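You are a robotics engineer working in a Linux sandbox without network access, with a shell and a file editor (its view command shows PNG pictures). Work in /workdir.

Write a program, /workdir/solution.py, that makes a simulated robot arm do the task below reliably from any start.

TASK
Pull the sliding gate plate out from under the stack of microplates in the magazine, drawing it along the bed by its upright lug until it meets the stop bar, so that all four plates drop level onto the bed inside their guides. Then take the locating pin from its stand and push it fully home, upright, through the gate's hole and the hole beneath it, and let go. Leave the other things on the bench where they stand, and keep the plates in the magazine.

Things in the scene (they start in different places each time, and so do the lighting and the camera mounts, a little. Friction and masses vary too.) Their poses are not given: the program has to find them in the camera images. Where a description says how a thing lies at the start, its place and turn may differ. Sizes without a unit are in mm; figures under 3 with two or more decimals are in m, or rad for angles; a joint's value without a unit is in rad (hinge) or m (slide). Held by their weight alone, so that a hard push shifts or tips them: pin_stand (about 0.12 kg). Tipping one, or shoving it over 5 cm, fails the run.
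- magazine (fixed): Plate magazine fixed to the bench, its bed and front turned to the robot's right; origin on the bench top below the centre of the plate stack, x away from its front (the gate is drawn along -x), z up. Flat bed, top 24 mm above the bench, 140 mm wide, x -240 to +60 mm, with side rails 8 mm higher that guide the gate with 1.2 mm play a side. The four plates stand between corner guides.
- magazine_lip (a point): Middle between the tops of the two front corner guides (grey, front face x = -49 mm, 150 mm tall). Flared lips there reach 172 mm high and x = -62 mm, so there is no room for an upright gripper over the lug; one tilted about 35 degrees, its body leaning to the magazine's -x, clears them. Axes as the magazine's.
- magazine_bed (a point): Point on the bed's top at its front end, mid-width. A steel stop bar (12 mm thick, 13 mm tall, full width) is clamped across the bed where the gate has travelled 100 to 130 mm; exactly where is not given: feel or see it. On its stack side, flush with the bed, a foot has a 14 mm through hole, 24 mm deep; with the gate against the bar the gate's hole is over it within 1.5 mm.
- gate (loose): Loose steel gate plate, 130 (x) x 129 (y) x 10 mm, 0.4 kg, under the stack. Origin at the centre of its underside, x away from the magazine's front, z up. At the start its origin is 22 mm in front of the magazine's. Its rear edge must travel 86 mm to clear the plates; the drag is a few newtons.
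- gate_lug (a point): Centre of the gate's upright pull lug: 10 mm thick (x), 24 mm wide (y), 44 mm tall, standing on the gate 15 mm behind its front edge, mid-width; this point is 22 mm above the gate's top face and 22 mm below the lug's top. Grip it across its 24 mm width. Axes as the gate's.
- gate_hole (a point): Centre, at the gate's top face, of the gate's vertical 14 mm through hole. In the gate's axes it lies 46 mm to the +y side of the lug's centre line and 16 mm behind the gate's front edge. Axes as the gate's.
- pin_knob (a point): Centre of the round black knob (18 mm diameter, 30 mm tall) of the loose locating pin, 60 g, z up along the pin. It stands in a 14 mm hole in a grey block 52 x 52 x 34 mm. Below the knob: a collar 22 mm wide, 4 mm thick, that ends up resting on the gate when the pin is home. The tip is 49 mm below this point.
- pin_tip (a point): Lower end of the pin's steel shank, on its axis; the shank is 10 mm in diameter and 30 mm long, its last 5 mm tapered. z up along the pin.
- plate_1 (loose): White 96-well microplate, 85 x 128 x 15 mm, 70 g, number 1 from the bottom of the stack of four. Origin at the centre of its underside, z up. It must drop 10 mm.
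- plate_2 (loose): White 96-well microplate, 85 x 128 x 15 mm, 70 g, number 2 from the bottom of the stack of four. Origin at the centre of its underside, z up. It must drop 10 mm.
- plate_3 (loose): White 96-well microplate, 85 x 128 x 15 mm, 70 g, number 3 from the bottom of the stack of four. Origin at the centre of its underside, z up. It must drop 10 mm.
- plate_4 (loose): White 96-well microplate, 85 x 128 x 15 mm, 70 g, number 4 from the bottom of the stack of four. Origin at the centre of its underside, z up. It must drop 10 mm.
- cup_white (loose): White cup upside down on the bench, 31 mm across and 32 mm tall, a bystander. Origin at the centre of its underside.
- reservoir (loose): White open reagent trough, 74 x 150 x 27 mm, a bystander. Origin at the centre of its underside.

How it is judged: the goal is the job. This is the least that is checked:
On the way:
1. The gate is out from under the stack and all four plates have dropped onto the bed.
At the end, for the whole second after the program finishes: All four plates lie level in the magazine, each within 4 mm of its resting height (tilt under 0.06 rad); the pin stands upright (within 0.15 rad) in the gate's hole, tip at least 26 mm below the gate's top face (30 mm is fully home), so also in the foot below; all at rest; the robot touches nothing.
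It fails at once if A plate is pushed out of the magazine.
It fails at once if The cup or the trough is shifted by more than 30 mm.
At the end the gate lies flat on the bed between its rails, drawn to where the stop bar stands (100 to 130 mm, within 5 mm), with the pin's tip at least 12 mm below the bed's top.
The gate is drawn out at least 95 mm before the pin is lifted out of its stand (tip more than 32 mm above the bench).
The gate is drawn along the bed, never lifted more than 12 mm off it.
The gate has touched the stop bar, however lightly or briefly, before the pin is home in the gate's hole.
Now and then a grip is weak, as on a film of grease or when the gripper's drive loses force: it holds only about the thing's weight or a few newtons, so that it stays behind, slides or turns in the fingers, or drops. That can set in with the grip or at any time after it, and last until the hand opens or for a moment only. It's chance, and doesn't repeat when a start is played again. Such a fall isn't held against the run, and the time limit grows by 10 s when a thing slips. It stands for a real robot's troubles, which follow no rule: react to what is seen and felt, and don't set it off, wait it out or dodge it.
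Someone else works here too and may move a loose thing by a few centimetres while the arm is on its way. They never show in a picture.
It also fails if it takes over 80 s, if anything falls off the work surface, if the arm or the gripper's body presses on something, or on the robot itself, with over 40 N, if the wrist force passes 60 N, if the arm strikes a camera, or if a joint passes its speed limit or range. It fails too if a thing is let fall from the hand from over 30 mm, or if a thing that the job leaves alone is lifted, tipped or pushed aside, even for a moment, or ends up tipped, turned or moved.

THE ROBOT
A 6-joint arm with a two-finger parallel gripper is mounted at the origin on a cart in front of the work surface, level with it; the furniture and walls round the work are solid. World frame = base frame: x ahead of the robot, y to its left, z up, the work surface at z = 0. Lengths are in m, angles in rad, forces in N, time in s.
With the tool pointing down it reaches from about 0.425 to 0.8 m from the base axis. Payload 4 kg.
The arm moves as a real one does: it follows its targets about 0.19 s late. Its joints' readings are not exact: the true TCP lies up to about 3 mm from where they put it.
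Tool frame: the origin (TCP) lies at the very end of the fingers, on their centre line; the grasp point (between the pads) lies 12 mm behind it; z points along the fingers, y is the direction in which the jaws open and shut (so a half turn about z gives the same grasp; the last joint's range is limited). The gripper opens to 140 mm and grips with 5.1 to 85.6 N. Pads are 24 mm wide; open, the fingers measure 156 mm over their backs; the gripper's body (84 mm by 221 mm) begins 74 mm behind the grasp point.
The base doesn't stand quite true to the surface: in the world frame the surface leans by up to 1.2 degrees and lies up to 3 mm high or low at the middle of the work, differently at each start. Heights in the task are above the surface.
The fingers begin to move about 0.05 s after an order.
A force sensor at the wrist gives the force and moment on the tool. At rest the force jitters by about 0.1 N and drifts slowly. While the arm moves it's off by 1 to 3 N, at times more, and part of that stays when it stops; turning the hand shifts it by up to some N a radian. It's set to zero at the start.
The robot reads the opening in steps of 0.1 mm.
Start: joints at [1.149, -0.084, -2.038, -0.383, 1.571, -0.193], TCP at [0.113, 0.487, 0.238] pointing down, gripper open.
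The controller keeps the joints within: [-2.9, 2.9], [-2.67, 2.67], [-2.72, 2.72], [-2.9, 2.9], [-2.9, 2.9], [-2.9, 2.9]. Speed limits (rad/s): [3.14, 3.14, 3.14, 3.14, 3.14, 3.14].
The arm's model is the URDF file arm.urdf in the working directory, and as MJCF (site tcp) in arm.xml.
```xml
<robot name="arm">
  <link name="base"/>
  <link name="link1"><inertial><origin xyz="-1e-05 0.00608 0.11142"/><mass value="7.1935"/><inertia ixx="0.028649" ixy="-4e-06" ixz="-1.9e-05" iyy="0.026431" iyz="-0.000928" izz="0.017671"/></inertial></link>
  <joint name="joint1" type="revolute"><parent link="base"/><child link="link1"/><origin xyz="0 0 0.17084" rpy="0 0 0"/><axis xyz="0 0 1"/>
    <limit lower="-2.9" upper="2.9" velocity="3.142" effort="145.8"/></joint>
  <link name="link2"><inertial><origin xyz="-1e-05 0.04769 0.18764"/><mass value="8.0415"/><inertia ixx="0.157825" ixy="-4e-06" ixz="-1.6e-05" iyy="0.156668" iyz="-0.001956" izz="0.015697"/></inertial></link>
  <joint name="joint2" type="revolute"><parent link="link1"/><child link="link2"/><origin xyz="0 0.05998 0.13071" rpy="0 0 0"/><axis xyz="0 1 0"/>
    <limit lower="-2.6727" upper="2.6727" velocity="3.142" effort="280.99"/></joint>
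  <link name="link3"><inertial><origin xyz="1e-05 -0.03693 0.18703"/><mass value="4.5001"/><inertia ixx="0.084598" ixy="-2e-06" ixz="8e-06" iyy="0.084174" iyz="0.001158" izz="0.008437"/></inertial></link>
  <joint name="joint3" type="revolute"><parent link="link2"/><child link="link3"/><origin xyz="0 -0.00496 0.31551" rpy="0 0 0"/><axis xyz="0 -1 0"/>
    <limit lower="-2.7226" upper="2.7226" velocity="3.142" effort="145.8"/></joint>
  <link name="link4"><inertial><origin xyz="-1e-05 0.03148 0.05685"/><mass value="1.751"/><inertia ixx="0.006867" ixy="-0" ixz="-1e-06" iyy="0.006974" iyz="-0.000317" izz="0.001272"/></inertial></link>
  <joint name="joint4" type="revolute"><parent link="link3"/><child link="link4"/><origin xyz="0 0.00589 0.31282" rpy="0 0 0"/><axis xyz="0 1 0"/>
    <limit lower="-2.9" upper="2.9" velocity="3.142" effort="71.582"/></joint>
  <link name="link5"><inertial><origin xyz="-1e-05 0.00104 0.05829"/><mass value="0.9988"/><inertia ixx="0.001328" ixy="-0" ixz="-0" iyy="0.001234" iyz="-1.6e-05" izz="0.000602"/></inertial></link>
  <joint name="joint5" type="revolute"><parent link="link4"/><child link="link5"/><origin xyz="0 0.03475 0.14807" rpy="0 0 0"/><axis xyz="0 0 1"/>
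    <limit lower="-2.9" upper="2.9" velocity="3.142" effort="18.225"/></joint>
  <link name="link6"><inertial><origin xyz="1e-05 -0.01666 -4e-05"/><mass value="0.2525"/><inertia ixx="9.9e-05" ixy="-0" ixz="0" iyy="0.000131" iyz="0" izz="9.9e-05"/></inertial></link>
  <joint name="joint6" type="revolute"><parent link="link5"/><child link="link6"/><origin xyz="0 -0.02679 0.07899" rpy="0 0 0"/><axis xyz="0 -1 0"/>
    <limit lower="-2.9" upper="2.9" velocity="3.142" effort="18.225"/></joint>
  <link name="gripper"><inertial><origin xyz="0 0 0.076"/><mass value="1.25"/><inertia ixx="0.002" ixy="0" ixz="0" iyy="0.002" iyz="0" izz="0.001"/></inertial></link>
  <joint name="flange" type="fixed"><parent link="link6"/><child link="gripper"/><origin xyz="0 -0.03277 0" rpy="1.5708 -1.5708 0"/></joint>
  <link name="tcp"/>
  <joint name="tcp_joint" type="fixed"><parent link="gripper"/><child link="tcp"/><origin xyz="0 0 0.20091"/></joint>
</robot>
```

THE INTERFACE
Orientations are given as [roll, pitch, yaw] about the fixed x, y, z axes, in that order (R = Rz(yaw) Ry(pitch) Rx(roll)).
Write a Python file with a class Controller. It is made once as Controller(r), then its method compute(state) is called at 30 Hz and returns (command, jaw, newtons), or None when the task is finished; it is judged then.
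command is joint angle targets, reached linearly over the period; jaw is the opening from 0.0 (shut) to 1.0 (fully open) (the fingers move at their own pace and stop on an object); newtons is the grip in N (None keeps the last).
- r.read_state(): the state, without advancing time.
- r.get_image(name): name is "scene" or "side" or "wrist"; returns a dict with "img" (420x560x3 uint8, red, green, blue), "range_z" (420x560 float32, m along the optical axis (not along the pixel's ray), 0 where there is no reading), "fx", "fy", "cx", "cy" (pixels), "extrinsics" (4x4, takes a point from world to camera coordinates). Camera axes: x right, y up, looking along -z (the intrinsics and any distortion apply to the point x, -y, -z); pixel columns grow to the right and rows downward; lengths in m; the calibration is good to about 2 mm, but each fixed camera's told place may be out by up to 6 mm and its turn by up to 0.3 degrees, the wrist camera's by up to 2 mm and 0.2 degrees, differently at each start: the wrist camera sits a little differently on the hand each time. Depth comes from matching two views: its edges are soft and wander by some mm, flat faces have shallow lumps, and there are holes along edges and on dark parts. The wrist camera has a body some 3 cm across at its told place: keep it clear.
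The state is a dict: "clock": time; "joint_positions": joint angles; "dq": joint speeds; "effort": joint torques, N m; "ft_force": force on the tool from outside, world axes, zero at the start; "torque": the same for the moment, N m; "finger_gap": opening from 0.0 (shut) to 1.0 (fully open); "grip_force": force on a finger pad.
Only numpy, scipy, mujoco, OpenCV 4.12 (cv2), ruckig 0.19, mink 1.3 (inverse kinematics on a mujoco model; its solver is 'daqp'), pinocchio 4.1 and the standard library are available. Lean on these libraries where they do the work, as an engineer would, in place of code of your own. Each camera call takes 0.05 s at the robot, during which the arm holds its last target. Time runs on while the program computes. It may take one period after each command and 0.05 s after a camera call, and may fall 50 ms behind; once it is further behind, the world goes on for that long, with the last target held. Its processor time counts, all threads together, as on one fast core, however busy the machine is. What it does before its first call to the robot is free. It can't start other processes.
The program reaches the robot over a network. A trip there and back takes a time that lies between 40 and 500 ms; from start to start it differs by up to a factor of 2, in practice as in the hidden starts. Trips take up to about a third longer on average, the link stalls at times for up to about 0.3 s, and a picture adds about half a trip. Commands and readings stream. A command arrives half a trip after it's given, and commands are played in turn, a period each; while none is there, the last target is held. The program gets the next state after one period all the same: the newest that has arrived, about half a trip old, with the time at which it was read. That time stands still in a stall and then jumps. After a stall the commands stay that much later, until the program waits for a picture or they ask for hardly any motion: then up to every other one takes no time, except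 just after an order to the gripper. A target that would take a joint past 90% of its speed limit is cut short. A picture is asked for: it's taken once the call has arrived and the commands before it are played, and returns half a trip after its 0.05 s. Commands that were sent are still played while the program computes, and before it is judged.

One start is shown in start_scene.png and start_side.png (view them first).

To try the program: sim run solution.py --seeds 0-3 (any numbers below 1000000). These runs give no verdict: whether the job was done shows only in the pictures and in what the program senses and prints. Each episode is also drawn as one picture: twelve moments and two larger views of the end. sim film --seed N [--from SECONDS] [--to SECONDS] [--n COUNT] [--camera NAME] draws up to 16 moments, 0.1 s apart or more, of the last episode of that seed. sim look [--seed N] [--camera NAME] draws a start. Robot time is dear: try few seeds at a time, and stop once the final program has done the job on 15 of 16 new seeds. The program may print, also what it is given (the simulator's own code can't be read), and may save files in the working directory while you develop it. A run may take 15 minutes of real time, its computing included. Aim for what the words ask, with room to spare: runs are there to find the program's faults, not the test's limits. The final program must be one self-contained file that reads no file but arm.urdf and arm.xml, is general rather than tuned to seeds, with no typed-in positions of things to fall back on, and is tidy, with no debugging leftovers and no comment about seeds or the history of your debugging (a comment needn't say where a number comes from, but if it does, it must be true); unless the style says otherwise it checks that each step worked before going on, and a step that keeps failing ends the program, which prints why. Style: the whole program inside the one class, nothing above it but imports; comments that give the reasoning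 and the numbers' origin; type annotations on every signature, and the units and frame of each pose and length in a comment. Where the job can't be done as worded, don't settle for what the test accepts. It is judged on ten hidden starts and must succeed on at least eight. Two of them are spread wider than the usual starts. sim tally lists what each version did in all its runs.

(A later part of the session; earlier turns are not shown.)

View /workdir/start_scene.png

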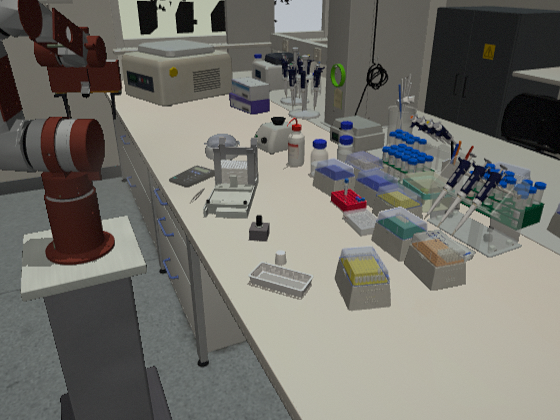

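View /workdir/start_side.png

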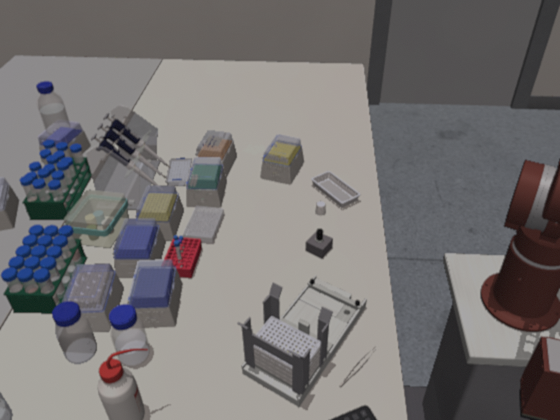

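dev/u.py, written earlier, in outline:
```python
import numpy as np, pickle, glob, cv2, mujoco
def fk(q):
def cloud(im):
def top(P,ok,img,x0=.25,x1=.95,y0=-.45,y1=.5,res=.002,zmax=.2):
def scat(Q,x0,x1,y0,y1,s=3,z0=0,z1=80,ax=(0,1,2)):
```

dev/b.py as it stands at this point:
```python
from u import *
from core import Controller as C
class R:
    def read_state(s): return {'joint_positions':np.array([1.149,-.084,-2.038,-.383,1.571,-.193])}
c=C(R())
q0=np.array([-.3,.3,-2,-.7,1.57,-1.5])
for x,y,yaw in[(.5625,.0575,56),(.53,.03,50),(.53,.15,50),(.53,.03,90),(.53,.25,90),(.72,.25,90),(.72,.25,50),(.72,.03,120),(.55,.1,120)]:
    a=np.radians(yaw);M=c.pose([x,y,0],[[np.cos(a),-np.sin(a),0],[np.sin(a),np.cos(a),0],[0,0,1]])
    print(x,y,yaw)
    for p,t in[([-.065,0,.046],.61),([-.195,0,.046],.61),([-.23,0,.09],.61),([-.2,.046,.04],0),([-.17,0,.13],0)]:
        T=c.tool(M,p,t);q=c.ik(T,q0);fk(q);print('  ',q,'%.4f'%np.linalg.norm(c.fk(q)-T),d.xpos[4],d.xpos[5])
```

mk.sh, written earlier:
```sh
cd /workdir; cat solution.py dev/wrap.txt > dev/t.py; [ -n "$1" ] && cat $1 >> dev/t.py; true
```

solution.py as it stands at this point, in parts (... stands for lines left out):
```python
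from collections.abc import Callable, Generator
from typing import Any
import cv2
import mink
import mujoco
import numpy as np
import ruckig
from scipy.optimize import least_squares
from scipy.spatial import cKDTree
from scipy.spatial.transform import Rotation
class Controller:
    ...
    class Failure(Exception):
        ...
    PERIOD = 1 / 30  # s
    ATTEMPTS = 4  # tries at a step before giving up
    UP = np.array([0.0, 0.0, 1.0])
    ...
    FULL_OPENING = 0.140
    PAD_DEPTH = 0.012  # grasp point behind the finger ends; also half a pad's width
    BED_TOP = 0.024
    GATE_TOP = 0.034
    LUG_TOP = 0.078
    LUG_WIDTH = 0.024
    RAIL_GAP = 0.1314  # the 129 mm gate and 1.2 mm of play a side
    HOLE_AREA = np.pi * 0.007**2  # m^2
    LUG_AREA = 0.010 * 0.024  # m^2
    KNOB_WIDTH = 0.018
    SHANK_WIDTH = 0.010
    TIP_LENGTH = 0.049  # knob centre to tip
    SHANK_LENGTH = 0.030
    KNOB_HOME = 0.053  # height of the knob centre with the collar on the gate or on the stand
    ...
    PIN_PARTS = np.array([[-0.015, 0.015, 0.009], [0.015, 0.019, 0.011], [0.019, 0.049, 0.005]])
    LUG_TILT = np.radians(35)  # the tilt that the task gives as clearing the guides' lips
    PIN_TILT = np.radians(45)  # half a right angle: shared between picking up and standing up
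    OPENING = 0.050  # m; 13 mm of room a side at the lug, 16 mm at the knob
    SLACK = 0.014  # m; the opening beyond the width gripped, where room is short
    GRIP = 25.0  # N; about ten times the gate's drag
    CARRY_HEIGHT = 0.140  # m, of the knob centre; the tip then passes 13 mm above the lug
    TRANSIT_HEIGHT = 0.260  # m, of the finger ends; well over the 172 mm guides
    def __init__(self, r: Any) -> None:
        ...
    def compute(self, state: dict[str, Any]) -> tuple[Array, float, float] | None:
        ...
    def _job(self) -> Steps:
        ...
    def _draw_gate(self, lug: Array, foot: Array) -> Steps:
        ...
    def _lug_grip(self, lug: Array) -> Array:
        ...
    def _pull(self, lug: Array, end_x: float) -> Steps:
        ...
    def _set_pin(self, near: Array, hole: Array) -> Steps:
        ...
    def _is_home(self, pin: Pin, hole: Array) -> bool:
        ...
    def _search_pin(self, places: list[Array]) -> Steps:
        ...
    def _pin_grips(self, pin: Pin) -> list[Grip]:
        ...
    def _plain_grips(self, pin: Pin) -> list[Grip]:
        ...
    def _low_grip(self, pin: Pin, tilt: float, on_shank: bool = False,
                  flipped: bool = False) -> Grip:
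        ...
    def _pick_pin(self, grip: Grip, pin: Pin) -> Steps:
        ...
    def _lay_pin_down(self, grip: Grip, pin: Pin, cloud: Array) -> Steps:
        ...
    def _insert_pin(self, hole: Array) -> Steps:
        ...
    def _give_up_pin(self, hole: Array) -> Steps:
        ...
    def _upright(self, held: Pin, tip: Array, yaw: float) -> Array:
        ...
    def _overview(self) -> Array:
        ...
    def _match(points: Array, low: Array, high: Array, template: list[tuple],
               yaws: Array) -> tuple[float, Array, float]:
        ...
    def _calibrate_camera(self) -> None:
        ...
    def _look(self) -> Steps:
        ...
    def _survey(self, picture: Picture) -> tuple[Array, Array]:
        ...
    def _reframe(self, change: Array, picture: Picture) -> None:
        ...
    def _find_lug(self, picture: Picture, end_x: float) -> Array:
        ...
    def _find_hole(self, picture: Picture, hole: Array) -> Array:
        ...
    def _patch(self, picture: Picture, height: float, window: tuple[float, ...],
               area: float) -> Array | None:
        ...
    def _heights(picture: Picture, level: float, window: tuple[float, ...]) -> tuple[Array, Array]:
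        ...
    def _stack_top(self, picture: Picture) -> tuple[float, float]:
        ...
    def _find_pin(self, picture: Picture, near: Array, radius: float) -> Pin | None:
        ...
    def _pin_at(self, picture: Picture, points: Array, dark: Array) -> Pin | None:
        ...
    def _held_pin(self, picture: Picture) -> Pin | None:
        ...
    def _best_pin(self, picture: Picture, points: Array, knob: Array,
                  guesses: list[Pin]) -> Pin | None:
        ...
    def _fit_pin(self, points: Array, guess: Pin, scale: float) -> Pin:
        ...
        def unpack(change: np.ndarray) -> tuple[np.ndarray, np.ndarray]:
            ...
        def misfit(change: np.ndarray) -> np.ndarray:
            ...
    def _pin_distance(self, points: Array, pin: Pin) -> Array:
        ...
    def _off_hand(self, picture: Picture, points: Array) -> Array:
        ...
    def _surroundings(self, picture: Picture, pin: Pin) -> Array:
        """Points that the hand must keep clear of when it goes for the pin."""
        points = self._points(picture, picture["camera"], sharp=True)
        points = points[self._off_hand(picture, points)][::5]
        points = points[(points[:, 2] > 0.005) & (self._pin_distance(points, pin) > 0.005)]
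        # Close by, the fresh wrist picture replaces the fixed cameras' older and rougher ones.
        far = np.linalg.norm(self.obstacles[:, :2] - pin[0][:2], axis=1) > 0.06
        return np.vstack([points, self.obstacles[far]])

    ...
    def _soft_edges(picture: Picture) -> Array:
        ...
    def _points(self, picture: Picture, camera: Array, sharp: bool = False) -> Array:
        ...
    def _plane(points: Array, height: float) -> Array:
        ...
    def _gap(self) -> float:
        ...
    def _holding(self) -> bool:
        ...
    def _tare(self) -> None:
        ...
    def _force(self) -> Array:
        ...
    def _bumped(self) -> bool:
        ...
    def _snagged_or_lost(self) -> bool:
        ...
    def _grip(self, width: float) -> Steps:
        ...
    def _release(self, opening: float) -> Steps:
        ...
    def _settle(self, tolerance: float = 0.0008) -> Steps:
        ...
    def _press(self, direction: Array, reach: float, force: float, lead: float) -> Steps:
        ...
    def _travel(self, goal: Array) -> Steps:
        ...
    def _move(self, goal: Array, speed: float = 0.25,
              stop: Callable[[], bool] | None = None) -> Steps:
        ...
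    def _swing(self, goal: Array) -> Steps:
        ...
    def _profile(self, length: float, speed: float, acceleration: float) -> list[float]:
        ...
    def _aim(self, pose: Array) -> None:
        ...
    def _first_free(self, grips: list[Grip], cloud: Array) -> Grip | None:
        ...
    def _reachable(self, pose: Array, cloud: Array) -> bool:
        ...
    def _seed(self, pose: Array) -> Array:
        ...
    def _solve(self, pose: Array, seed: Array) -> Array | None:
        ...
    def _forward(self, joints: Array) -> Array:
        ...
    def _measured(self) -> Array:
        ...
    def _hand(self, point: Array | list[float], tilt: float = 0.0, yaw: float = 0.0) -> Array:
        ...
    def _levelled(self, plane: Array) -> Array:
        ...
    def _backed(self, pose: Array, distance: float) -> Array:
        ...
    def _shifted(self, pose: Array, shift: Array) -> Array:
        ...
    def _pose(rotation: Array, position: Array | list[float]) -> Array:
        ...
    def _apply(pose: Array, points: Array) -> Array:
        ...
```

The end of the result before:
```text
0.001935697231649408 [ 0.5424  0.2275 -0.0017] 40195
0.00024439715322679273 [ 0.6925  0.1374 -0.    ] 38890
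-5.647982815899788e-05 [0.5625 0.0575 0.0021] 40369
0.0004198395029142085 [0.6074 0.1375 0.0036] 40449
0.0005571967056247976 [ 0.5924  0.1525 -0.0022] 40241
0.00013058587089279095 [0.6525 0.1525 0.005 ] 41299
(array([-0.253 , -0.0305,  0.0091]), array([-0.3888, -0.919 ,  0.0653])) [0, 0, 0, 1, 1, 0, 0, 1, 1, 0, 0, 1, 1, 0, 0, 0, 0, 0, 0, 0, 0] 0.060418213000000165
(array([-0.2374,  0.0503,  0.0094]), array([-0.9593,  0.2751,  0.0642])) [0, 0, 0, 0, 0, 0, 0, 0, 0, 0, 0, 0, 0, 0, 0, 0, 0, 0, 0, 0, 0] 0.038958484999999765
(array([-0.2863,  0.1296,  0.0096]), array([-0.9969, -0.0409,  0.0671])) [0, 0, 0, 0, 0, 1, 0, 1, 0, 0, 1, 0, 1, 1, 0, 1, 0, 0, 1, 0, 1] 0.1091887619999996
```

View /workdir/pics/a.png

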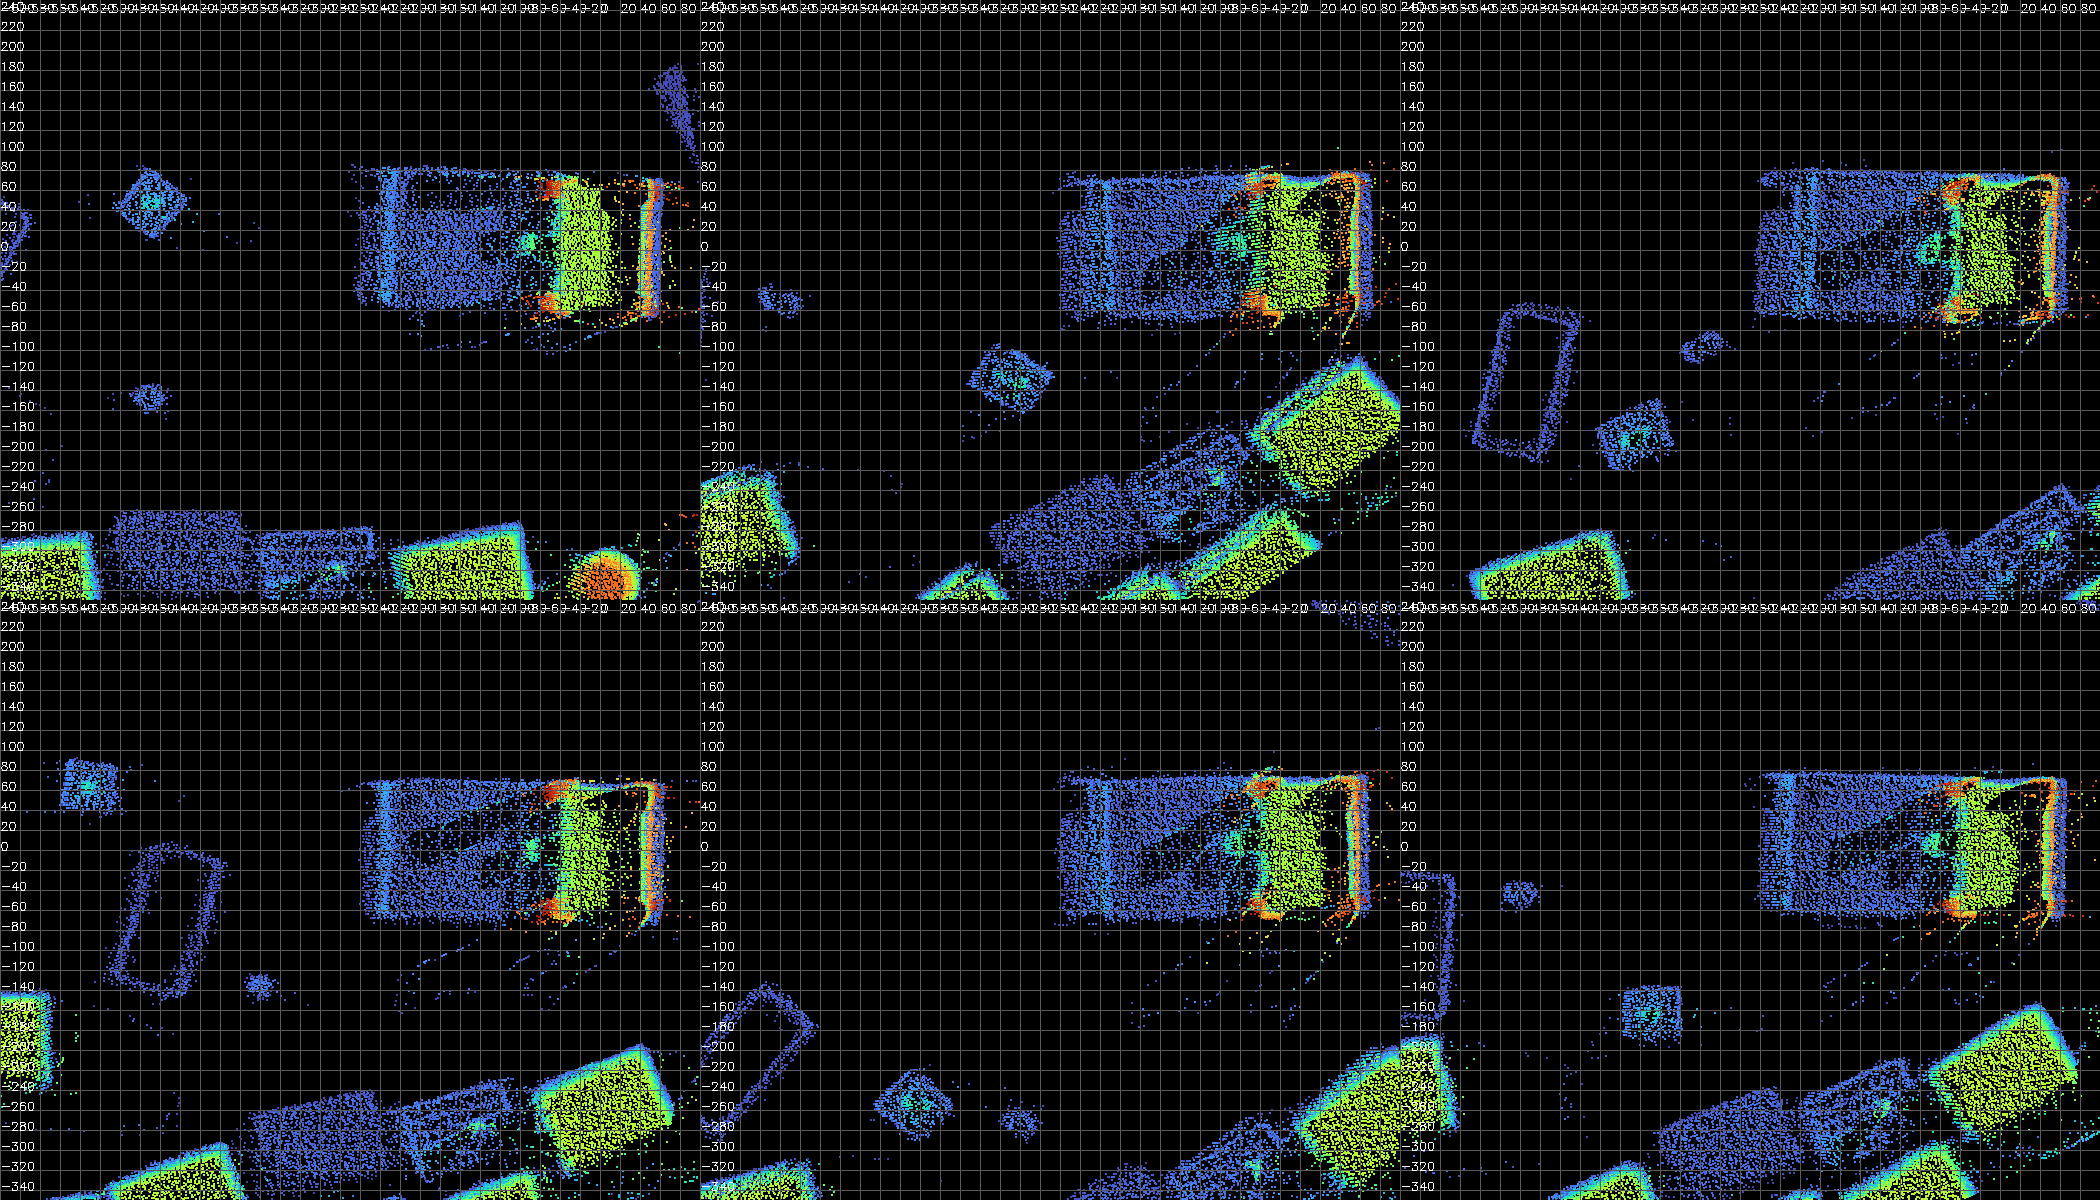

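```bash
cd /workdir; cat > dev/b.py <<'E'
from u import *
import sys,time;sys.path.insert(0,'/workdir')
from solution import Controller as C
class R:
    def read_state(s): return {'joint_positions':np.array([1.149,-.084,-2.038,-.383,1.571,-.193]),'finger_gap':1}
for f in sys.argv[1:]:
    D=pickle.load(open(glob.glob('data/r_*%s.pkl'%f)[0],'rb'));c=C(R());c.magazine=D['mag'];c.obstacles=D['obs'];p=D['pics'][-1];c.state={'finger_gap':p['gap']/.14}
    pin=c._find_pin(p,p['hand'][:3,3],.3);cl=c._surroundings(p,pin);print(pin,c._apply(c.magazine,pin[0]))
    for pose,w,o in c._pin_grips(pin)+c._plain_grips(pin):
        x,y,z=c._apply(np.linalg.inv(pose),cl).T
        fi=(abs(x) < 0.014) & (abs(y) < o / 2 + 0.012) & (z > -0.09) & (z < 0.001)
        body = (abs(x) < 0.047) & (abs(y) < 0.116) & (z > -0.26) & (z < -0.081)
        ok=c._solve(pose,c._seed(pose)) is not None
        print(w,pose[:3,2].round(2),fi.sum(),body.sum(),ok,c.kinematics.q.round(2),c.kinematics.data.body('link4').xpos.round(2))
E
python3 dev/b.py 913293
```

```text
(array([-0.2374,  0.0503,  0.0094]), array([-0.9593,  0.2751,  0.0642])) [ 0.4251 -0.0311  0.0168]
0.018 [-0.72  0.21 -0.66] 436 1107 True [ 0.03  0.57 -1.85 -0.18  0.98  2.51] [0.38 0.07 0.33]
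0.018 [ 0.  0. -1.] 166 18 True [-0.29  0.47 -2.51 -1.39  1.57  1.99] [0.2  0.   0.27]
0.018 [-0. -0. -1.] 166 18 True [-0.29  0.47 -2.51 -1.39  1.57 -1.16] [0.2  0.   0.27]
0.01 [ 0.  0. -1.] 2 13 True [-0.38  0.43 -2.58 -1.43  1.57  1.9 ] [ 0.18 -0.01  0.28]
0.01 [-0. -0. -1.] 2 13 True [-0.38  0.43 -2.58 -1.43  1.57 -1.25] [ 0.18 -0.01  0.28]
0.018 [-0.33  0.09 -0.94] 132 20 True [-0.14  0.4  -2.32 -0.94  1.28  2.17] [0.26 0.03 0.31]
0.018 [ 0.33 -0.09 -0.94] 220 14 True [-0.48  0.63 -2.62 -1.75  1.9  -1.33] [ 0.16 -0.02  0.24]
0.01 [-0.33  0.09 -0.94] 3 18 True [-0.21  0.36 -2.42 -1.02  1.26  2.09] [0.23 0.01 0.3 ]
0.01 [ 0.33 -0.09 -0.94] 1 1 True [-0.58  0.57 -2.69 -1.72  1.91 -1.44] [ 0.15 -0.02  0.26]
0.018 [ 0.33 -0.09 -0.94] 220 14 True [-0.48  0.63 -2.62 -1.75  1.9   1.82] [ 0.16 -0.02  0.24]
0.018 [-0.33  0.09 -0.94] 132 20 True [-0.14  0.4  -2.32 -0.94  1.28 -0.97] [0.26 0.03 0.31]
0.01 [ 0.33 -0.09 -0.94] 1 1 True [-0.58  0.57 -2.69 -1.72  1.91  1.7 ] [ 0.15 -0.02  0.26]
0.01 [-0.33  0.09 -0.94] 3 18 True [-0.21  0.36 -2.42 -1.02  1.26 -1.05] [0.23 0.01 0.3 ]
0.018 [-0.62  0.18 -0.77] 269 223 True [-0.01  0.49 -2.02 -0.43  1.06  2.4 ] [0.33 0.06 0.33]
0.018 [ 0.62 -0.18 -0.77] 185 2 True [-0.7   0.84 -2.68 -1.94  2.26 -1.56] [ 0.13 -0.03  0.22]
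0.01 [-0.62  0.18 -0.77] 1 39 True [-0.07  0.43 -2.14 -0.52  1.03  2.34] [0.3  0.04 0.32]
0.01 [ 0.62 -0.18 -0.77] 4 0 False [-0.81  0.69 -2.72 -1.73  2.25 -1.71] [ 0.13 -0.04  0.24]
0.018 [ 0.62 -0.18 -0.77] 185 2 True [-0.7   0.84 -2.68 -1.94  2.26  1.58] [ 0.13 -0.03  0.22]
0.018 [-0.62  0.18 -0.77] 269 223 True [-0.01  0.49 -2.02 -0.43  1.06 -0.74] [0.33 0.06 0.33]
0.01 [ 0.62 -0.18 -0.77] 4 0 False [-0.81  0.69 -2.72 -1.73  2.25  1.44] [ 0.13 -0.04  0.24]
0.01 [-0.62  0.18 -0.77] 1 39 True [-0.07  0.43 -2.14 -0.52  1.03 -0.8 ] [0.3  0.04 0.32]
```

```bash
cd /workdir; python3 - <<'E'
s=open('solution.py').read()
a="        points = points[self._off_hand(picture, points)][::5]\n"
assert a in s
s=s.replace(a,'''        # One pixel more is taken off every edge, as stray points there would pass for obstacles.
        usable = cv2.erode(self._off_hand(picture, points).astype(np.uint8), np.ones((3, 3)))
        points = points[usable > 0][::5]
''')
open('solution.py','w').write(s)
E
python3 dev/b.py 913293 | head -7;sh dev/mk.sh dev/drop.txt; sim run dev/t.py --seeds 4-7 | grep -v -e _lug -e _stack -e _survey
```

```text
(array([-0.2374,  0.0503,  0.0094]), array([-0.9593,  0.2751,  0.0642])) [ 0.4251 -0.0311  0.0168]
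0.018 [-0.72  0.21 -0.66] 338 1045 True [ 0.03  0.57 -1.85 -0.18  0.98  2.51] [0.38 0.07 0.33]
0.018 [ 0.  0. -1.] 124 0 True [-0.29  0.47 -2.51 -1.39  1.57  1.99] [0.2  0.   0.27]
0.018 [-0. -0. -1.] 124 0 True [-0.29  0.47 -2.51 -1.39  1.57 -1.16] [0.2  0.   0.27]
0.01 [ 0.  0. -1.] 0 0 True [-0.38  0.43 -2.58 -1.43  1.57  1.9 ] [ 0.18 -0.01  0.28]
0.01 [-0. -0. -1.] 0 0 True [-0.38  0.43 -2.58 -1.43  1.57 -1.25] [ 0.18 -0.01  0.28]
0.018 [-0.33  0.09 -0.94] 97 2 True [-0.14  0.4  -2.32 -0.94  1.28  2.17] [0.26 0.03 0.31]
seed 4: ran (37.25 s, 1.12 s of it while the program computed)
  peaks (forces smoothed over 0.04 s; joint_speed as a share of its limit): {'wrist_N': 15.11, 'joint_speed': 0.4}
  printed:
    8.3 _grip True [-62.1  -0.9  45.7] gap 23.8 shift 0.6
    12.1 _press True [-174.1    0.9   45.8] gap 23.8 shift 0.6
    17.3 _find_pin [-394.5 -254.1   52.7] [  10.9   -2.5 -999.9] (0.09)
    18.7 _find_pin [-394.2 -254.3   52.7] [  13.5    2.7 -999.9] (0.10)
    21.0 _grip True [-394.2 -254.4   42.9] gap 17.3 shift 0.6
    22.9 _held_pin [ 0.1  0.  -9.8] [   0.   -0. 1000.] (0.04)
    DROP at [-0.26168484 -0.06144489  0.13209383] 24.8583
    26.4 _find_hole [-179.4   46.5   33.9] (0.00)
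    26.4 _held_pin None (0.00)
    29.4 _find_pin None (0.03)
    31.2 _find_pin None (0.03)
    32.6 _find_pin None (0.03)
    35.4 _find_pin None (0.55)
    Stopped: the pin is nowhere to be seen.
    data/r_1799222079316.pkl
seed 5: ran (76.57 s, 0.97 s of it while the program computed)
  peaks (forces smoothed over 0.04 s; joint_speed as a share of its limit): {'wrist_N': 13.63, 'joint_speed': 0.64}
  printed:
    8.1 _grip True [-61.9  -0.6  46.1] gap 23.8 shift 0.1
    The gate is not yet against the bar (128 mm to go).
    15.0 _grip True [-61.4  -0.9  46.1] gap 23.8 shift 0.1
    19.3 _press True [-190.5    0.6   46.1] gap 23.8 shift 0.1
    23.8 _find_pin [-344.9 -173.7   52.7] [  14.6  -27.4 -999.5] (0.10)
    25.2 _find_pin [-345.  -174.9   52.6] [  15.2   18.2 -999.7] (0.12)
    27.4 _grip True [-345.  -175.    42.8] gap 17.3 shift 0.1
    29.5 _held_pin [ 0.3  0.  -9.8] [   0.    0. 1000.] (0.04)
    DROP at [-0.33288062 -0.15514178  0.13026721] 30.0167
    32.4 _find_hole [-195.4   46.    33.9] (0.00)
    32.4 _held_pin None (0.00)
    35.8 _find_pin [-280.5  -70.3    9.3] [-506.3 -859.2   73.3] (0.11)
    40.0 _find_pin [-280.4  -70.4    9.3] [-507.8 -859.    64.8] (0.11)
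    42.1 _grip True [-278.8  -68.     3.3] gap 17.3 shift 0.1
    49.0 _press True [-302.9  -61.2    3.2] gap 17.3 shift 0.1
    49.9 _lay_pin_down None [-302.4  -60.6   41.9] gap 32.0 shift 0.1
    51.4 _find_pin [-300.4  -60.3    9.3] [997.9  12.2  63.9] (0.10)
    54.6 _find_pin [-299.3  -60.3    9.7] [997.7   4.   68.1] (0.09)
    56.9 _grip True [-294.5  -60.5   12.7] gap 17.1 shift 0.1
    59.1 _held_pin [-5.4  0.  -1.4] [708.4   0.  705.8] (0.04)
    63.2 _find_hole [-196.6   46.    33.6] (0.00)
    63.2 _held_pin [-5.4 -0.  -1.5] [712.    0.  702.2] (0.04)
    64.5 _held_pin [-5.3  0.  -1.7] [705.7   0.  708.5] (0.04)
    70.4 _press True [-198.6   45.4   49.5] gap 17.1 shift 0.1
    75.2 _find_pin [-196.9   46.3   52.9] [   6.   -23.7 -999.7] (0.09)
    Done: the plates are down and the pin is home.
    data/r_1799222155508.pkl
seed 6: stopped at 80.00 s: out of time (80.0 s, 1.05 s of it while the program computed)
  peaks (forces smoothed over 0.04 s; joint_speed as a share of its limit): {'wrist_N': 15.34, 'joint_speed': 0.64}
  printed:
    8.0 _grip True [-71.3  -1.5  44.6] gap 23.8 shift -0.1
    11.8 _press True [-171.9    0.9   44.7] gap 23.8 shift -0.1
    16.4 _find_pin [-360.6  -61.6   52.5] [  12.4    2.  -999.9] (0.09)
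    17.8 _find_pin [-360.5  -62.1   52.4] [   2.9   30.9 -999.5] (0.11)
    20.1 _grip True [-360.5  -62.3   42.6] gap 17.3 shift -0.1
    22.0 _held_pin [ 0.  -0.  -9.6] [   0.   -0. 1000.] (0.04)
    DROP at [-0.30285994 -0.02720836  0.13029909] 22.8667
    24.4 _find_hole [-175.    46.7   33.8] (0.00)
    24.4 _held_pin None (0.00)
    27.5 _find_pin [-269.4   57.7    9.4] [-977.4  201.5   64.4] (0.10)
    32.1 _find_pin [-265.7   56.9    8.9] [-978.5  197.8   57.5] (0.10)
    34.4 _grip True [-262.7   56.1    3. ] gap 17.3 shift -0.1
    42.3 _press True [-303.    58.2    2.8] gap 17.3 shift -0.1
    43.2 _lay_pin_down None [-303.1   60.5   41.3] gap 32.0 shift -0.1
    44.8 _find_pin [-300.    60.     9.3] [998.    7.1  62.3] (0.10)
    46.4 _find_pin [-299.8   59.1    8.9] [998.    2.7  62.6] (0.09)
    48.7 _grip True [-302.8   59.     2.8] gap 17.3 shift -0.1
    56.2 _press True [-327.2   58.6    2.7] gap 17.3 shift -0.1
    57.1 _lay_pin_down None [-327.2   60.4   42.4] gap 32.0 shift -0.1
    61.3 _find_pin [-333.2   60.3    9.3] [-997.9  -10.1   63.4] (0.09)
    66.1 _find_pin [-328.9   59.5    7.5] [-997.9    4.2   65. ] (0.11)
    68.4 _grip True [-333.7   59.3   10.5] gap 17.0 shift -0.1
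    70.8 _held_pin [-5.3 -0.  -1.2] [705.5   0.  708.7] (0.05)
    74.6 _find_hole [-175.1   45.8   33.9] (0.00)
    74.6 _held_pin [-5.2  0.  -1.1] [704.2   0.  710. ] (0.04)
    75.9 _held_pin [-5.2  0.  -1.3] [704.2   0.  710. ] (0.04)
seed 7: ran (68.03 s, 1.01 s of it while the program computed)
  peaks (forces smoothed over 0.04 s; joint_speed as a share of its limit): {'wrist_N': 18.08, 'joint_speed': 0.64}
  printed:
    7.8 _grip True [-64.6  -0.4  45. ] gap 23.8 shift 1.1
    11.9 _press True [-186.2    0.9   45.8] gap 23.8 shift 1.1
    16.2 _find_pin [-367.7  -57.    52.2] [  10.2   -1.4 -999.9] (0.09)
    17.5 _find_pin [-367.7  -57.6   52. ] [    5.4    -5.2 -1000. ] (0.11)
    19.8 _grip True [-367.7  -57.8   42.3] gap 17.3 shift 1.1
    21.6 _held_pin [ 0.4 -0.  -9.8] [   0.    0. 1000.] (0.04)
    DROP at [-0.3395245  -0.04046748  0.13016257] 22.1583
    23.9 _find_hole [-190.3   46.6   33.9] (0.00)
    23.9 _held_pin None (0.00)
    27.0 _find_pin [-266.9    7.7    9.2] [-819.6 -569.4   64.1] (0.10)
    31.2 _find_pin [-263.     8.6    9.1] [-820.5 -568.3   62.6] (0.09)
    33.4 _grip True [-260.2   10.3    3. ] gap 17.3 shift 1.1
    40.7 _press True [-332.9   28.7    2.6] gap 17.3 shift 1.1
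    41.6 _lay_pin_down None [-332.4   29.6   44.3] gap 32.0 shift 1.1
    43.2 _find_pin [-330.    29.6    9.1] [997.8  -2.3  66.1] (0.11)
    46.1 _find_pin [-329.    29.7    7.5] [997.9  -2.8  65.3] (0.09)
    48.3 _grip True [-324.2   29.5   10.5] gap 17.1 shift 1.1
    50.6 _held_pin [-5.4 -0.  -1.8] [699.7  -0.  714.5] (0.04)
    54.6 _find_hole [-189.5   46.4   34.4] (0.00)
    54.6 _held_pin [-5.3  0.  -1.7] [702.   -0.  712.2] (0.04)
    56.0 _held_pin [-5.4  0.  -1.7] [703.8   0.  710.4] (0.04)
    62.1 _press True [-191.6   45.7   48.1] gap 17.1 shift 1.1
    66.6 _find_pin [-192.    46.4   52.8] [  13.8  -21.2 -999.7] (0.10)
    Done: the plates are down and the pin is home.
    data/r_1799222125192.pkl
seed 4 drawn, picture: /workdir/pics/film_23_4.png
seed 5 drawn, picture: /workdir/pics/film_23_5.png
seed 6 drawn, picture: /workdir/pics/film_23_6.png
seed 7 drawn, picture: /workdir/pics/film_23_7.png
4 run
```

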